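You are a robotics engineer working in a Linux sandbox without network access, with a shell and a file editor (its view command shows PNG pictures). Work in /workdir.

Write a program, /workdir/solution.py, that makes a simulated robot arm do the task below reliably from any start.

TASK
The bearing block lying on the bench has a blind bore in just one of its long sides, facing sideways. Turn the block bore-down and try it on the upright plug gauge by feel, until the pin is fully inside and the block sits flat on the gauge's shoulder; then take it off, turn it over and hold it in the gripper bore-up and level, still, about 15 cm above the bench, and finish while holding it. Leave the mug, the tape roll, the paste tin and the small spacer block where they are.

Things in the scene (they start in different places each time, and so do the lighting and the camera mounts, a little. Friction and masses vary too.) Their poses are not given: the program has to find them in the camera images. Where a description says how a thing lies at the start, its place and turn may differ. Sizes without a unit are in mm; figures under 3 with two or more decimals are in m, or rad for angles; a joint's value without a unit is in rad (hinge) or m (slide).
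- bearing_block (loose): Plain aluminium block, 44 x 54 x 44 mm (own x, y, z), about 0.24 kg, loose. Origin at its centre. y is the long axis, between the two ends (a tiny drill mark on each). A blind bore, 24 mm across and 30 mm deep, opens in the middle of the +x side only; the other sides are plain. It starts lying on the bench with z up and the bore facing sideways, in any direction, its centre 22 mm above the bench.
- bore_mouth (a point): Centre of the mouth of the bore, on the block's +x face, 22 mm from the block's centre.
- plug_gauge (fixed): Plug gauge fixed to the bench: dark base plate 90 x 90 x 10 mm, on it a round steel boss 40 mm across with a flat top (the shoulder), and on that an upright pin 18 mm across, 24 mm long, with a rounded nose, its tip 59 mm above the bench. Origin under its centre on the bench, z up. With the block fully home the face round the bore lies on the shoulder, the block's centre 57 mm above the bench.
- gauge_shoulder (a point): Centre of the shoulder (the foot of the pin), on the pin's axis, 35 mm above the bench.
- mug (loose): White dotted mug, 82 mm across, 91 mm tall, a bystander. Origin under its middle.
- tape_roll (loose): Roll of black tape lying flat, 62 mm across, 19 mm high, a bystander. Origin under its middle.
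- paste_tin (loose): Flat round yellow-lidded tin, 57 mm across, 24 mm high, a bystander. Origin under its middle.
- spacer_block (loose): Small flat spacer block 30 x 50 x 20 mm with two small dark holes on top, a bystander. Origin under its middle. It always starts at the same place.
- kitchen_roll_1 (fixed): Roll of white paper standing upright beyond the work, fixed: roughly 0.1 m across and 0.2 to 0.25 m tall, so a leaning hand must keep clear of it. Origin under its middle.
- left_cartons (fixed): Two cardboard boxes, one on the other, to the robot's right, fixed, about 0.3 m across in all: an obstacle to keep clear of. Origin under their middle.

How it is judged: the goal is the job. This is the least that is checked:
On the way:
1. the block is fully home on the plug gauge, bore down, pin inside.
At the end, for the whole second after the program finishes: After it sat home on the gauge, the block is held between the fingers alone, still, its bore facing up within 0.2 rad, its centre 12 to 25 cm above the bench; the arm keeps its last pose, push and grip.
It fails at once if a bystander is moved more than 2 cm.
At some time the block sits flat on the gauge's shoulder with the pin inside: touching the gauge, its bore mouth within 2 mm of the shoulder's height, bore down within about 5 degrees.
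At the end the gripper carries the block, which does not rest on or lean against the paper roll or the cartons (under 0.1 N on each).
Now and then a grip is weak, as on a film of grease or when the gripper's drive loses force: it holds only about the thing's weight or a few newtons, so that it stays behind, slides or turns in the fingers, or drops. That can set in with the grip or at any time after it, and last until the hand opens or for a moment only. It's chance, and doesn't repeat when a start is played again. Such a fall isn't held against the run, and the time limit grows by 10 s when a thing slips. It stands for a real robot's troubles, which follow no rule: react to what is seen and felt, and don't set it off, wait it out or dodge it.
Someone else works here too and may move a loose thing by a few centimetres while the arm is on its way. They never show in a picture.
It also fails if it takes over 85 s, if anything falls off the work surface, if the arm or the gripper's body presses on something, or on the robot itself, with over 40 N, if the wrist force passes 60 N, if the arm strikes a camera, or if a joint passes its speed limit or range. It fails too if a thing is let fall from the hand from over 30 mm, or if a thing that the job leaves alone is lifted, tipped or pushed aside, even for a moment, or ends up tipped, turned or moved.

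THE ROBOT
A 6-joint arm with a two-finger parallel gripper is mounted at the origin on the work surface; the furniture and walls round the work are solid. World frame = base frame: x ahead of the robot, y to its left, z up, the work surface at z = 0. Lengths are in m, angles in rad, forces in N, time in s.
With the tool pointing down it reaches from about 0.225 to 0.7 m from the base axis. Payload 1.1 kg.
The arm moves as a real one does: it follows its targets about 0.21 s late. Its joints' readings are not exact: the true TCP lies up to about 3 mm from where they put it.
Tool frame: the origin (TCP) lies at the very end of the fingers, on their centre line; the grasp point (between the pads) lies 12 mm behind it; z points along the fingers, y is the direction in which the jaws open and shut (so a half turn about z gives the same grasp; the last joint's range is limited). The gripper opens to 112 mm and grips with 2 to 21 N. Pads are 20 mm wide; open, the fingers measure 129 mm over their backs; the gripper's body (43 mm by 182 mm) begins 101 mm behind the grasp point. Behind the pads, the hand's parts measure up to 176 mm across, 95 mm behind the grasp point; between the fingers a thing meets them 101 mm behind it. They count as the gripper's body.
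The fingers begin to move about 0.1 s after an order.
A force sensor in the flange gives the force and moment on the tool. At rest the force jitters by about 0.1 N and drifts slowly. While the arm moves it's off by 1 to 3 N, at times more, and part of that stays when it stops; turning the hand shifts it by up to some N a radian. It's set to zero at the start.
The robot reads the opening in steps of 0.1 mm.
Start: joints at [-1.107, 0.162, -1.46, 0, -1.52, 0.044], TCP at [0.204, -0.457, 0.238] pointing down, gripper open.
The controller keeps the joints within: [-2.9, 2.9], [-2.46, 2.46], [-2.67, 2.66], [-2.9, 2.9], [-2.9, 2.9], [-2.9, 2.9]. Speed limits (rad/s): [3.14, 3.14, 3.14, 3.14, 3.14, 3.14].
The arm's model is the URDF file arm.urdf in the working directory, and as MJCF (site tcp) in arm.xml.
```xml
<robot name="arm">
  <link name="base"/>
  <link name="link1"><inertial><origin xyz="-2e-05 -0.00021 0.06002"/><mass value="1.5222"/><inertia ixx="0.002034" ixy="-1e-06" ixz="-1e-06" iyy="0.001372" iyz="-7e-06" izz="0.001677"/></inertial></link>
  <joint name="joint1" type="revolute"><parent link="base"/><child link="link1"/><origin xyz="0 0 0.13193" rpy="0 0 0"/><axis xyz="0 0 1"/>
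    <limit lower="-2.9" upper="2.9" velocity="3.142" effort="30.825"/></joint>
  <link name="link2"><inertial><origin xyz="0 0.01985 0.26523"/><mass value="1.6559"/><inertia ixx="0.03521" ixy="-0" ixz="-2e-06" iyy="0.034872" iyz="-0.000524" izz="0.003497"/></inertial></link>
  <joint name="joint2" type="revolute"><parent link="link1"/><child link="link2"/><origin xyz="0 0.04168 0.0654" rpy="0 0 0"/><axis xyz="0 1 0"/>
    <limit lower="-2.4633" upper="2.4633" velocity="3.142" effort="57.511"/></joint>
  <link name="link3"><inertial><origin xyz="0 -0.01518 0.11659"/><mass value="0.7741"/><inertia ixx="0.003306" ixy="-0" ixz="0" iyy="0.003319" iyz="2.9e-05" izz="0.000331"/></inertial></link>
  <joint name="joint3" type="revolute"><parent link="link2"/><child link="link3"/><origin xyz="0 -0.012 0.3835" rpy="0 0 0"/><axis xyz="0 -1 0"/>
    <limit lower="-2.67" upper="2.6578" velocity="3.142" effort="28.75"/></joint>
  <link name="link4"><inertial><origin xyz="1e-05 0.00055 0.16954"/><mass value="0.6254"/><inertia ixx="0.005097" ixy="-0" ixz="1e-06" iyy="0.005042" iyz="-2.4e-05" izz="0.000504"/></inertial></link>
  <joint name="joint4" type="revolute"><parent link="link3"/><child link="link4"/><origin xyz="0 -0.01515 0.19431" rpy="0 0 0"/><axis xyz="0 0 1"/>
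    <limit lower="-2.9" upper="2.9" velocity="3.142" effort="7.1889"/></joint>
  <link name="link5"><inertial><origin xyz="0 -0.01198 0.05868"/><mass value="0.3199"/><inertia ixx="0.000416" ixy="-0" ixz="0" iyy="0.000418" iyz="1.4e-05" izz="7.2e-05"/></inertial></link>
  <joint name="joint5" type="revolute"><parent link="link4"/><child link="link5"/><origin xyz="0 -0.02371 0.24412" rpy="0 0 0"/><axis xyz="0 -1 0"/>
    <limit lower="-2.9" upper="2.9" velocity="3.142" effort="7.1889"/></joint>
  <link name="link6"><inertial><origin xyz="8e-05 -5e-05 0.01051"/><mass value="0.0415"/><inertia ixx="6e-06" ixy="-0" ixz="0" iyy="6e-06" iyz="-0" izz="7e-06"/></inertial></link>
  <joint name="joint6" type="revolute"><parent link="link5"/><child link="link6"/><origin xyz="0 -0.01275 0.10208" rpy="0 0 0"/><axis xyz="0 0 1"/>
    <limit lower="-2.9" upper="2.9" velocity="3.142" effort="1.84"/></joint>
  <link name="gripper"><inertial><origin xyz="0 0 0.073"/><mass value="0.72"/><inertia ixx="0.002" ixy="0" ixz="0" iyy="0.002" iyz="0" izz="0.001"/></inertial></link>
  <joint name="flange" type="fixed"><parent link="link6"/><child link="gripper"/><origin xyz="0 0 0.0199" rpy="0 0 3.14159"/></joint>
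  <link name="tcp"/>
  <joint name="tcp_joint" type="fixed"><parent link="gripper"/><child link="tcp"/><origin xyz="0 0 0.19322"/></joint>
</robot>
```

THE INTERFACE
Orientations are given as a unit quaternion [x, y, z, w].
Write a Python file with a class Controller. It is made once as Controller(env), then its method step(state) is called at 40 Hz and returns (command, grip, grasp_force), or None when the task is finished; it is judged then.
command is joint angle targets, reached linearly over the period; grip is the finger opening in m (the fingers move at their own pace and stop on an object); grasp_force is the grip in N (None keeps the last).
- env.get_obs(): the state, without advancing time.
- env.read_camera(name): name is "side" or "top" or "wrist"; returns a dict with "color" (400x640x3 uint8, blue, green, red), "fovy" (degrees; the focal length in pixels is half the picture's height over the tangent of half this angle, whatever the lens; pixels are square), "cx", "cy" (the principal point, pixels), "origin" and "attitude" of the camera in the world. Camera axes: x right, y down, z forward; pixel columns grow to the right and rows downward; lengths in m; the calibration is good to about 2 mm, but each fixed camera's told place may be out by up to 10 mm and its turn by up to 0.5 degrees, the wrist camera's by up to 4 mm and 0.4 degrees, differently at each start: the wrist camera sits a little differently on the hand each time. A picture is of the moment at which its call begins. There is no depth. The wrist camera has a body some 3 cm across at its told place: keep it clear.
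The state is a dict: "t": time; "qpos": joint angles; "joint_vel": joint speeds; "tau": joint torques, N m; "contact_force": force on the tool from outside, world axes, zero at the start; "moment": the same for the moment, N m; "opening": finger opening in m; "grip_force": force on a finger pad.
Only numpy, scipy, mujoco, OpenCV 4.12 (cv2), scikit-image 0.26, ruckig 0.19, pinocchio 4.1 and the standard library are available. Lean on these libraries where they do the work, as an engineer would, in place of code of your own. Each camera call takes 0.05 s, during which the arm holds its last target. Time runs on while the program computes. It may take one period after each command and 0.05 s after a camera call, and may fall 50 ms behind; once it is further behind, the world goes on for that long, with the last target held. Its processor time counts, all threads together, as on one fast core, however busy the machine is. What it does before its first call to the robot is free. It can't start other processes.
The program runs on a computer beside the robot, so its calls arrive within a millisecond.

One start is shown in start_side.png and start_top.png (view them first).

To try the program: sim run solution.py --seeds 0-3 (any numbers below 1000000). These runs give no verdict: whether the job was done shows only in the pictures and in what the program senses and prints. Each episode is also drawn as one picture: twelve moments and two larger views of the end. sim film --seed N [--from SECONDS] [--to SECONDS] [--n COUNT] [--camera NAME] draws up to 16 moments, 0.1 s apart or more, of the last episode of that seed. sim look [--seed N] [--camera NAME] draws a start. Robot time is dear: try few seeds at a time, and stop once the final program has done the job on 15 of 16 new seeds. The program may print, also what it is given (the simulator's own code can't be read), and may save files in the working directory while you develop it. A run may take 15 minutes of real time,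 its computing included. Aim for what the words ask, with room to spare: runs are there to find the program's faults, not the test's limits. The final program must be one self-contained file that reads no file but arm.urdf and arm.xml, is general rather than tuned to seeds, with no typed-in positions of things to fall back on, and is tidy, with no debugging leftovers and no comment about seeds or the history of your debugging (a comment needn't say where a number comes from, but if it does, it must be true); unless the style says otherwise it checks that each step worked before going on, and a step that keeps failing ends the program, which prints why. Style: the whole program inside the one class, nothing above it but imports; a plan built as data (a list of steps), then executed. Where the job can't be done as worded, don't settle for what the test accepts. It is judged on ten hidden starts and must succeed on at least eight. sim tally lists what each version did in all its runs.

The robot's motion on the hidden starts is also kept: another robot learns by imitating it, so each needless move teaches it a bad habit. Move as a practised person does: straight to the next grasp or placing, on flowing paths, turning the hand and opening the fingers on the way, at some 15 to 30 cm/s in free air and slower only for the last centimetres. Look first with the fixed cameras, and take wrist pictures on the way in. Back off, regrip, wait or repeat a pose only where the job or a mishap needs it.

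View /workdir/start_side.png

View /workdir/start_top.png

```bash
cd /workdir; ls -la; cat arm.xml; sim --help; nproc; python -V
```

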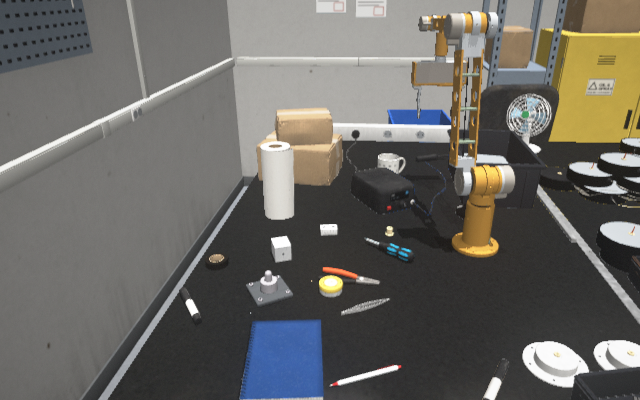

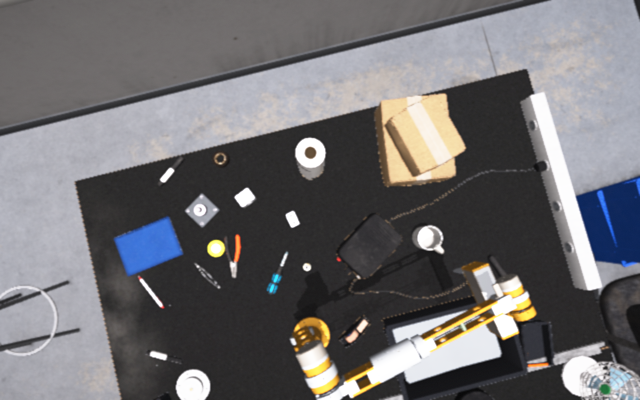

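```text
total 676
drwxr-xr-x  3 agent agent   4096 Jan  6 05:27 .
drwxr-xr-x 23 root  root    4096 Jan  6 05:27 ..
-rw-r--r--  1 agent agent   3012 Jan  1  1970 arm.urdf
-rw-r--r--  1 agent agent   2055 Jan  1  1970 arm.xml
drwxr-xr-x  2 agent agent   4096 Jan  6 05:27 pics
-rw-r--r--  1 agent agent 349100 Jan  1  1970 start_side.png
-rw-r--r--  1 agent agent 315456 Jan  1  1970 start_top.png
<mujoco model="arm">
  <compiler angle="radian" eulerseq="XYZ"/>
  <worldbody>
    <body name="link1" pos="0 0 0.13193" euler="0 0 0">
      <joint name="joint1" axis="0 0 1" range="-2.9 2.9" armature="0.15"/>
      <inertial pos="-2e-05 -0.00021 0.06002" mass="1.5222" fullinertia="0.002034 0.001372 0.001677 -1e-06 -1e-06 -7e-06"/>
      <body name="link2" pos="0 0.04168 0.0654" euler="0 0 0">
        <joint name="joint2" axis="0 1 0" range="-2.4633 2.4633" armature="0.231"/>
        <inertial pos="0 0.01985 0.26523" mass="1.6559" fullinertia="0.03521 0.034872 0.003497 -0 -2e-06 -0.000524"/>
        <body name="link3" pos="0 -0.012 0.3835" euler="0 0 0">
          <joint name="joint3" axis="0 -1 0" range="-2.67 2.6578" armature="0.0853"/>
          <inertial pos="0 -0.01518 0.11659" mass="0.7741" fullinertia="0.003306 0.003319 0.000331 -0 0 2.9e-05"/>
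          <body name="link4" pos="0 -0.01515 0.19431" euler="0 0 0">
            <joint name="joint4" axis="0 0 1" range="-2.9 2.9" armature="0.0164"/>
            <inertial pos="1e-05 0.00055 0.16954" mass="0.6254" fullinertia="0.005097 0.005042 0.000504 -0 1e-06 -2.4e-05"/>
            <body name="link5" pos="0 -0.02371 0.24412" euler="0 0 0">
              <joint name="joint5" axis="0 -1 0" range="-2.9 2.9" armature="0.016"/>
              <inertial pos="0 -0.01198 0.05868" mass="0.3199" fullinertia="0.000416 0.000418 7.2e-05 -0 0 1.4e-05"/>
              <body name="link6" pos="0 -0.01275 0.10208" euler="0 0 0">
                <joint name="joint6" axis="0 0 1" range="-2.9 2.9" armature="0.00227"/>
                <inertial pos="8e-05 -5e-05 0.01051" mass="0.0415" fullinertia="6e-06 6e-06 7e-06 -0 0 -0"/>
                <body name="gripper" pos="0 0 0.0199" euler="0 0 3.14159">
                  <inertial pos="0 0 0.073" mass="0.72" diaginertia="0.002 0.002 0.001"/>
                  <site name="tcp" pos="0 0 0.19322"/>
                </body>
              </body>
            </body>
          </body>
        </body>
      </body>
    </body>
  </worldbody>
</mujoco>usage: sim [-h] {run,look,film,tally} ...

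positional arguments:
  {run,look,film,tally}

options:
  -h, --help            show this help message and exit
4
Python 3.13.15
```

```bash
cd /workdir; for c in run look film tally; do sim $c --help; done; ls pics; python -c "
import cv2
for n,(a,b,c,d) in dict(side=(190,200,420,330),top=(150,130,340,280)).items():
    im=cv2.imread(f'start_{n}.png');print(im.shape)
    cv2.imwrite(f'/tmp/z_{n}.png',cv2.resize(im[b:d,a:c],None,fx=5,fy=5,interpolation=cv2.INTER_CUBIC))"
```

View /tmp/z_side.png

View /tmp/z_top.png

```text
usage: sim run [-h] [--seeds SEEDS] [--film] program

positional arguments:
  program

options:
  -h, --help     show this help message and exit
  --seeds SEEDS
  --film
usage: sim look [-h] [--seed SEED] [--camera CAMERA]

options:
  -h, --help       show this help message and exit
  --seed SEED
  --camera CAMERA
usage: sim film [-h] [--seed SEED] [--from START] [--to STOP] [--n N]
                [--camera CAMERA]

options:
  -h, --help       show this help message and exit
  --seed SEED
  --from START
  --to STOP
  --n N
  --camera CAMERA
usage: sim tally [-h] [program]

positional arguments:
  program

options:
  -h, --help  show this help message and exit
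(400, 640, 3)
(400, 640, 3)
```

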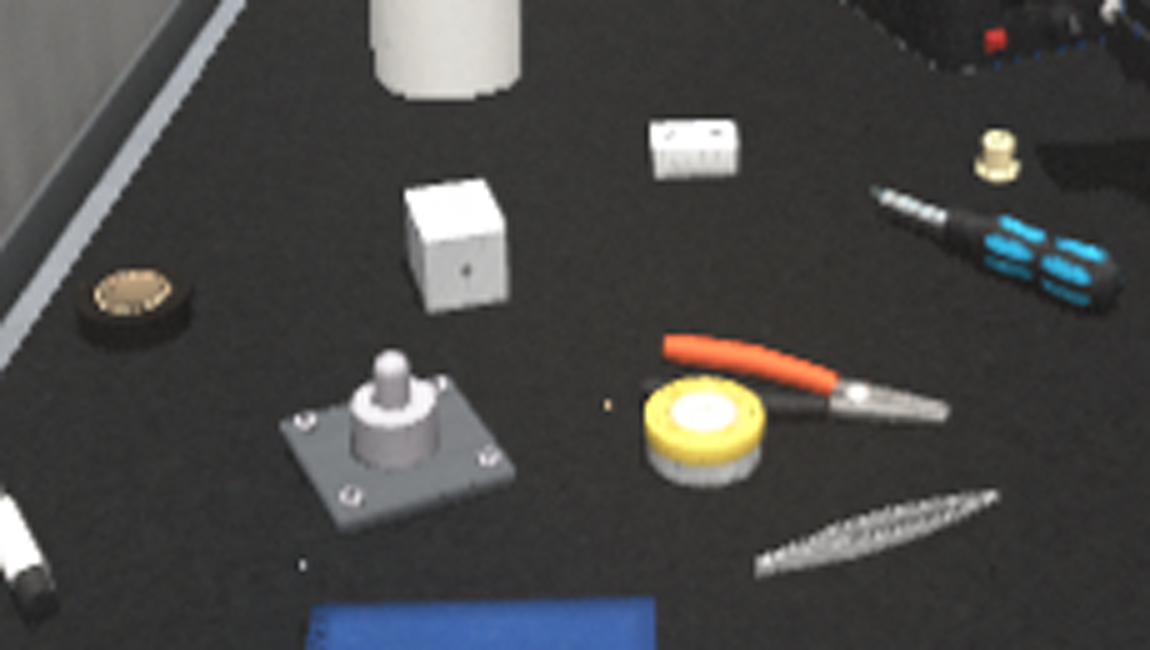

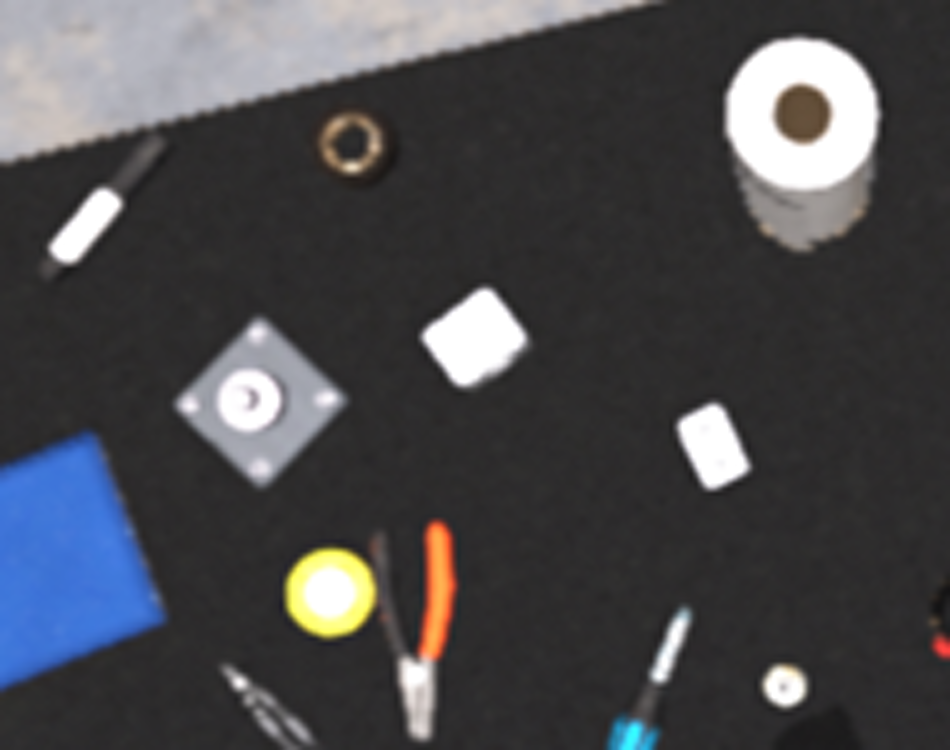

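```bash
cd /workdir; mkdir -p data; cat > grab.py <<'E'
import numpy as np, pickle, time, os
class Controller:
    def __init__(s, env):
        d={n:env.read_camera(n) for n in ('top','side','wrist')}
        d['obs']=env.get_obs()
        k=len([f for f in os.listdir('data') if f.startswith('start')])
        pickle.dump(d,open(f'data/start{k}.pkl','wb'))
        for n in ('top','side','wrist'): print(n,{a:b for a,b in d[n].items() if a!='color'})
        print(d['obs'])
    def step(s,st): return None
E
time sim run grab.py --seeds 0-1; time sim look --seed 2; ls pics data; sim tally
```

```text
seed 0: ran (1.45 s)
  peaks (forces smoothed over 0.04 s; joint_speed as a share of its limit): {'wrist_N': 0.01, 'joint_speed': 0.0}
  printed:
    top {'fovy': 56.092478094263775, 'cx': 317.91724726809264, 'cy': 206.39484164724905, 'origin': array([ 4.00348880e-01, -6.92301342e-04,  1.36862578e+00]), 'attitude': array([-0.70683062,  0.70691872, -0.01851022,  0.01771343])}
    side {'fovy': 46.694545965813354, 'cx': 320.58875880162026, 'cy': 201.0190870532995, 'origin': array([-0.04723557,  1.20770217,  0.66280832]), 'attitude': array([-0.15365727,  0.82842017, -0.52829577,  0.10494308])}
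    wrist {'fovy': 67.73480700077612, 'cx': 317.73882821788544, 'cy': 197.13074009758662, 'origin': array([ 0.21109622, -0.52953708,  0.40735762]), 'attitude': array([-0.20635323,  0.97045296,  0.12269441, -0.02419655])}
    {'t': 0.15, 'qpos': array([-1.10734482,  0.16148008, -1.46652125,  0.00291619, -1.51725009,
            0.04376677]), 'joint_vel': array([ 2.23546899e-04, -8.34240599e-04, -1.10064126e-03, -1.56640014e-04,
           -1.59338404e-05, -3.77551863e-05]), 'tau': array([ 1.06654665e-02, -1.19683481e+01,  7.70878616e+00, -4.37558706e-01,
           -1.31770610e-02, -4.06730341e-03]), 'contact_force': array([ 0.00566681,  0.09294279, -0.08508317]), 'moment': array([ 0.01742938, -0.00871451, -0.00677058]), 'grip_force': 0.0, 'opening': 0.11154000000000001}
seed 1: ran (1.45 s)
  peaks (forces smoothed over 0.04 s; joint_speed as a share of its limit): {'wrist_N': 0.01, 'joint_speed': 0.0}
  printed:
    top {'fovy': 56.092478094263775, 'cx': 317.91724726809264, 'cy': 206.39484164724905, 'origin': array([ 0.395178  , -0.00987296,  1.36096605]), 'attitude': array([-0.700248  ,  0.71376935, -0.01084173,  0.00827641])}
    side {'fovy': 46.694545965813354, 'cx': 320.58875880162026, 'cy': 201.0190870532995, 'origin': array([-0.02954168,  1.21227797,  0.68649159]), 'attitude': array([-0.14890222,  0.83351936, -0.52316653,  0.09680079])}
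    wrist {'fovy': 67.73480700077612, 'cx': 317.73882821788544, 'cy': 197.13074009758662, 'origin': array([ 0.21110005, -0.52953581,  0.40735179]), 'attitude': array([-0.20635323,  0.97045296,  0.12269441, -0.02419655])}
    {'t': 0.15, 'qpos': array([-1.10734004,  0.16148205, -1.46653337,  0.00291853, -1.5172651 ,
            0.04374764]), 'joint_vel': array([-0.00086019, -0.00104089, -0.00016127, -0.00156834, -0.00139407,
            0.00109944]), 'tau': array([-6.16418384e-03, -1.19770655e+01,  7.71832293e+00, -4.37074929e-01,
           -9.78518973e-03,  7.49122902e-03]), 'contact_force': array([ 0.08969991, -0.01912111,  0.00976215]), 'moment': array([-0.00412853,  0.00543526, -0.00707879]), 'grip_force': 0.0, 'opening': 0.11154000000000001}
2 run
picture: /workdir/pics/look_1.png
data:
start0.pkl
start1.pkl

pics:
look_1.png
version 1, grab.py: 2 runs, on seeds 0-1; peak wrist force 0 N, highest fall 0 mm, largest shift of a thing to be left alone 0 mm
The program as it stands hasn't run.

real	0m5.306s
user	0m0.025s
sys	0m0.004s

real	0m2.037s
user	0m0.014s
sys	0m0.014s
```

```bash
cd /workdir; for s in 3 4 5 6 7 8 9 10 11 12 13 14; do sim look --seed $s --camera top; done; ls pics; python -c "
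import cv2;print(cv2.imread('pics/look_1.png').shape,cv2.imread('pics/look_2.png').shape)"
```

View /workdir/pics/look_1.png

```text
picture: /workdir/pics/look_2.png
picture: /workdir/pics/look_3.png
picture: /workdir/pics/look_4.png
picture: /workdir/pics/look_5.png
picture: /workdir/pics/look_6.png
picture: /workdir/pics/look_7.png
picture: /workdir/pics/look_8.png
picture: /workdir/pics/look_9.png
picture: /workdir/pics/look_10.png
picture: /workdir/pics/look_11.png
picture: /workdir/pics/look_12.png
picture: /workdir/pics/look_13.png
look_1.png
look_10.png
look_11.png
look_12.png
look_13.png
look_2.png
look_3.png
look_4.png
look_5.png
look_6.png
look_7.png
look_8.png
look_9.png
(400, 640, 3) (400, 640, 3)
```

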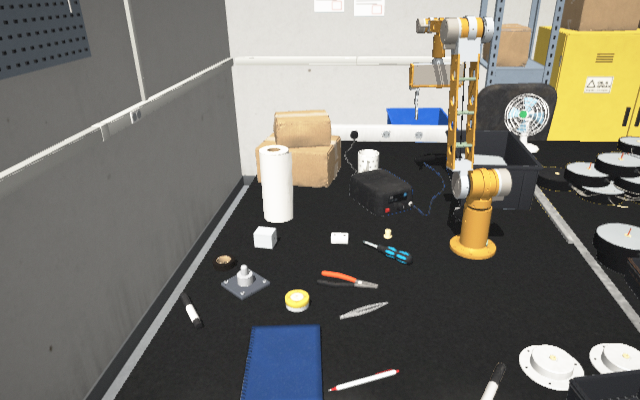

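```bash
cd /workdir; python -c "
import cv2,numpy as np
t=[cv2.resize(cv2.imread(f'pics/look_{i}.png')[110:310,140:380],None,fx=2,fy=2,interpolation=cv2.INTER_CUBIC) for i in range(2,14)]
cv2.imwrite('/tmp/t.png',np.vstack([np.hstack(t[i:i+4]) for i in (0,4,8)]))
import pickle
d=pickle.load(open('data/start0.pkl','rb'));cv2.imwrite('/tmp/w.png',np.vstack([d[k]['color'] for k in ('wrist','top','side')]))"
```

View /tmp/t.png

View /tmp/w.png

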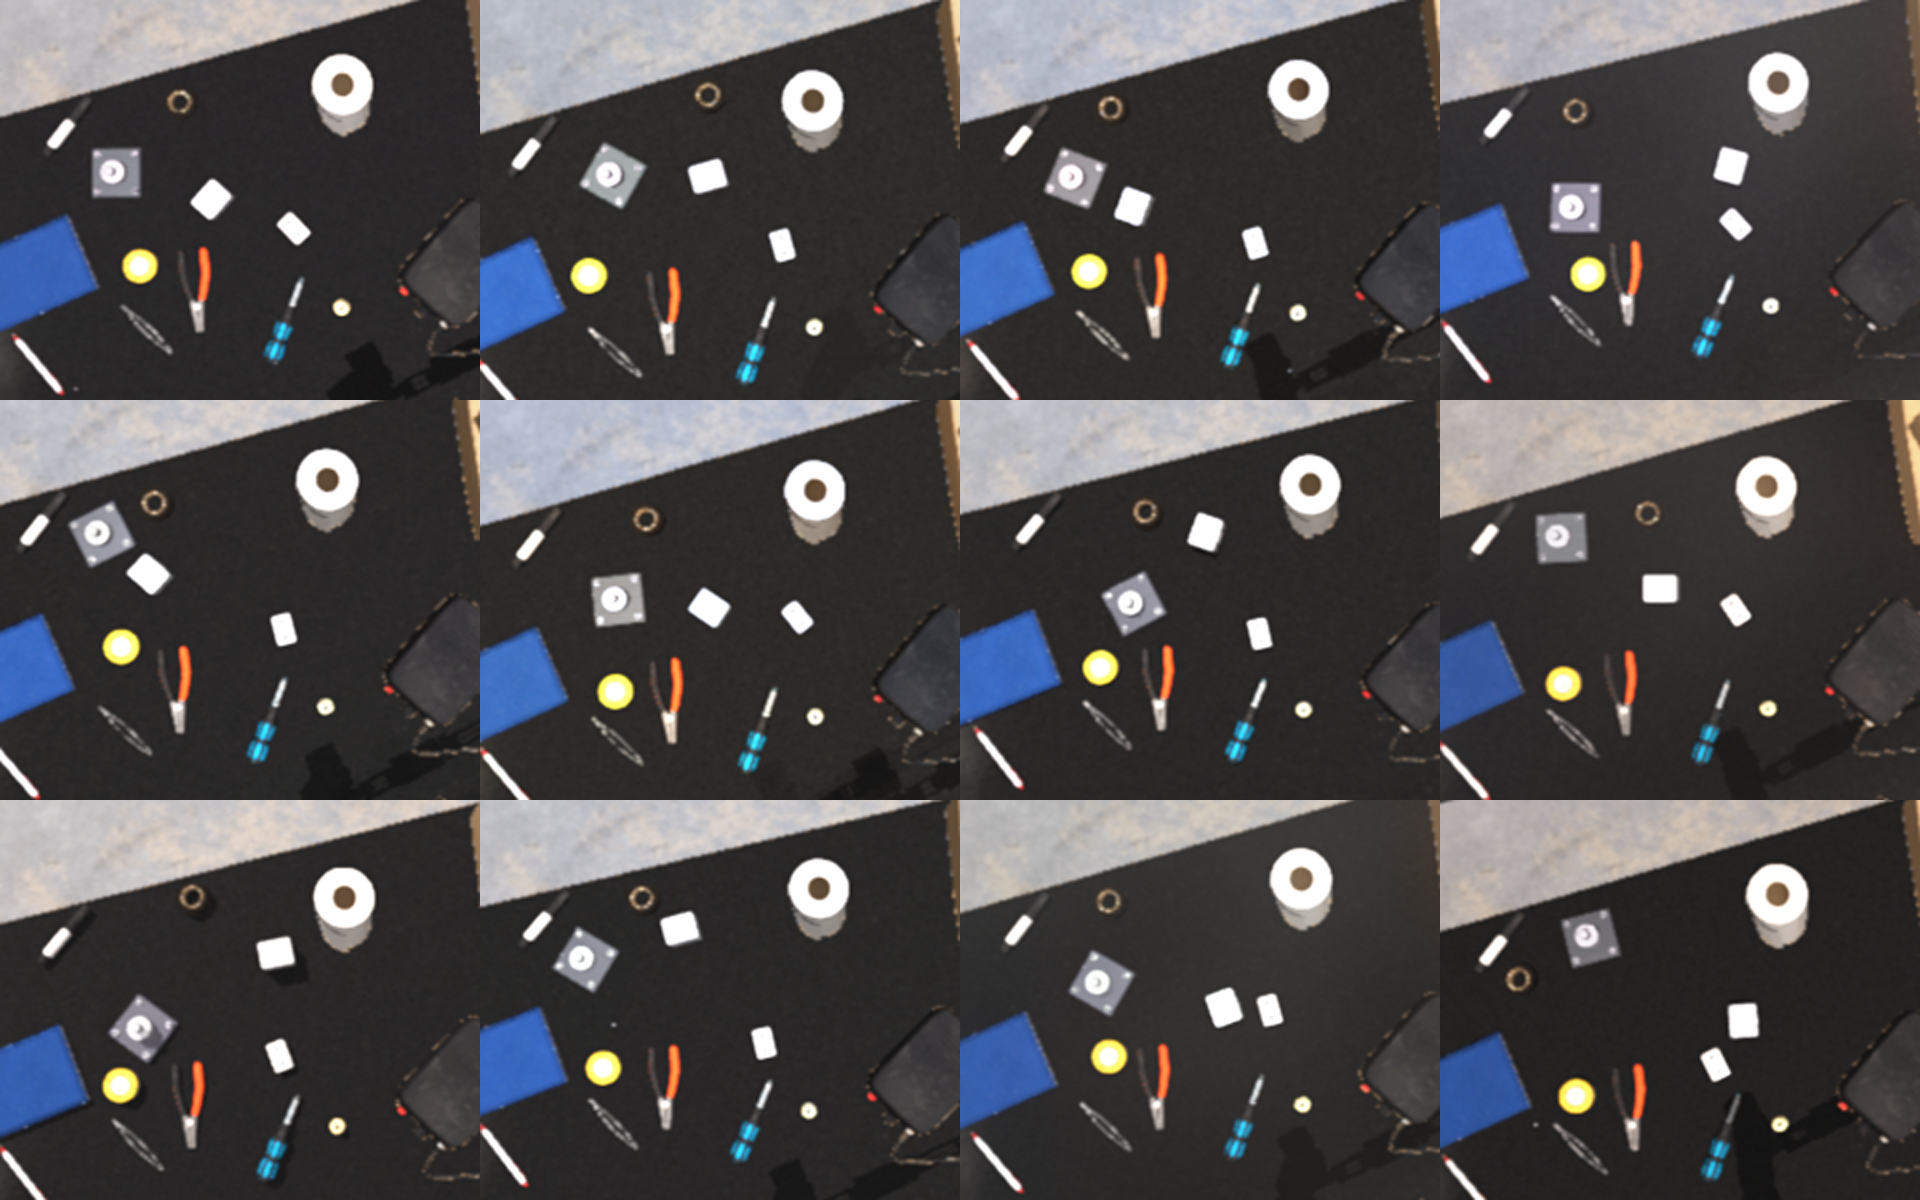

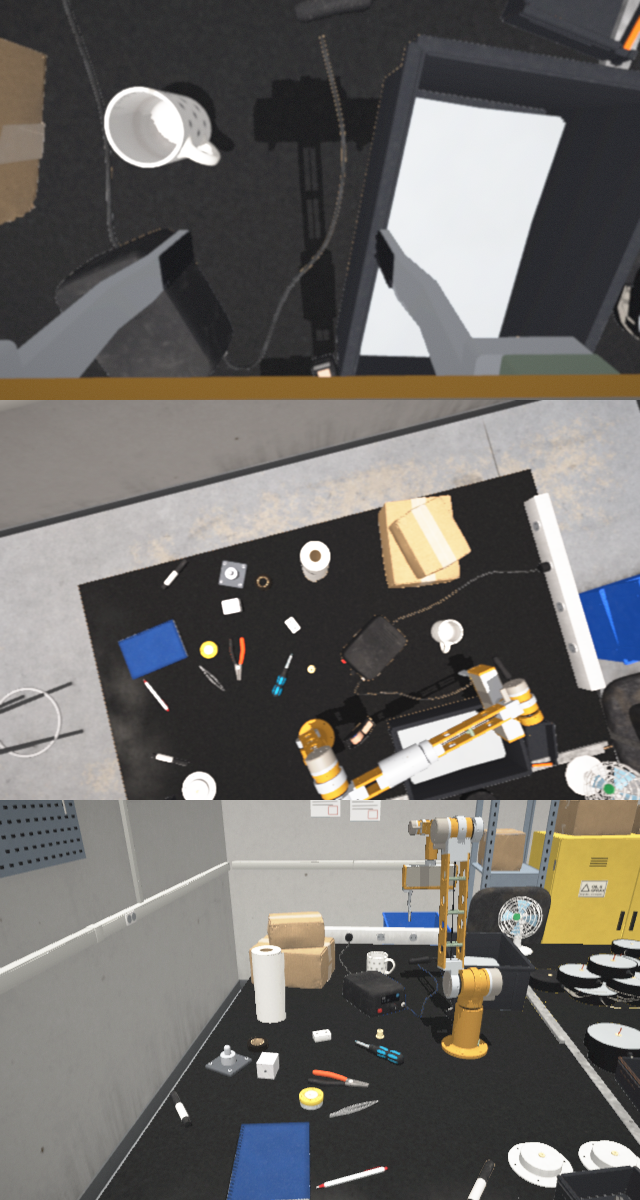

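```bash
cd /workdir; for s in 3 4 5 6 7 8 9 10 11 12 13 14; do sim look --seed $s --camera side >/dev/null; done; cat > kin.py <<'E'
import numpy as np, mujoco, pickle, cv2
from scipy.spatial.transform import Rotation as Rot
np.set_printoptions(precision=4,suppress=True,linewidth=150)
m=mujoco.MjModel.from_xml_path('arm.xml');d=mujoco.MjData(m)
def fk(q):
    d.qpos[:]=q;mujoco.mj_kinematics(m,d);return d.site_xpos[0].copy(),d.site_xmat[0].reshape(3,3).copy()
def proj(c,P):
    R=Rot.from_quat(c['attitude']).as_matrix();X=(np.asarray(P)-c['origin'])@R;f=200/np.tan(np.radians(c['fovy'])/2)
    return X[...,:2]/X[...,2:]*f+[c['cx'],c['cy']]
def back(c,uv,z):
    R=Rot.from_quat(c['attitude']).as_matrix();f=200/np.tan(np.radians(c['fovy'])/2)
    r=R@[(uv[0]-c['cx'])/f,(uv[1]-c['cy'])/f,1];return c['origin']+r*(z-c['origin'][2])/r[2]
E
python -c "
from kin import *
t=[cv2.resize(cv2.imread(f'pics/look_{i}.png')[200:300,210:350],None,fx=3.4,fy=3.4,interpolation=cv2.INTER_CUBIC) for i in range(14,26)]
cv2.imwrite('/tmp/t.png',np.vstack([np.hstack(t[i:i+4]) for i in (0,4,8)]))
D=pickle.load(open('data/start0.pkl','rb'))
p,R=fk(D['obs']['qpos']);print(p,R);w=D['wrist'];print((w['origin']-p)@R, R.T@Rot.from_quat(w['attitude']).as_matrix())
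print(d.xpos)
for n,uv,z in [('gauge',(233,174),.02),('block',(232,206),.03),('spacer',(292,225),.02),('roll',(315,156),.22),('solder',(375,245),.08),('edge',(80,186),0),('edge',(530,70),0),('tin',(209,249),.02),('nut',(311,269),.02),('carton',(385,185),.12)]: print(n,back(D['top'],uv,z))
cv2.imwrite('/tmp/w.png',cv2.resize(D['side']['color'][0:270,380:540],None,fx=4,fy=4,interpolation=cv2.INTER_CUBIC))
"
```

View /tmp/t.png

View /tmp/w.png

```text
[ 0.2039 -0.4551  0.2355] [[ 0.4073 -0.9133  0.001 ]
 [-0.9133 -0.4073  0.0046]
 [-0.0038 -0.0027 -1.    ]]
[ 0.0703  0.0233 -0.1722] [[-0.0009 -0.9697 -0.2445]
 [ 1.     -0.0007 -0.0011]
 [ 0.0009 -0.2445  0.9697]]
[[ 0.      0.      0.    ]
 [ 0.      0.      0.1319]
 [ 0.0373  0.0186  0.1973]
 [ 0.0541 -0.0419  0.5758]
 [ 0.1273 -0.2222  0.5647]
 [ 0.215  -0.4508  0.5507]
 [ 0.2037 -0.456   0.4486]
 [ 0.2037 -0.4559  0.4287]]
gauge [0.5867 0.3045 0.02  ]
block [0.4704 0.3045 0.03  ]
spacer [0.4027 0.0908 0.02  ]
roll [0.6149 0.007  0.22  ]
solder [ 0.3342 -0.1973  0.08  ]
edge [0.5453 0.8681 0.    ]
edge [ 0.9788 -0.7917  0.    ]
tin [0.317  0.3872 0.02  ]
nut [0.2459 0.0225 0.02  ]
carton [ 0.5359 -0.2262  0.12  ]
```

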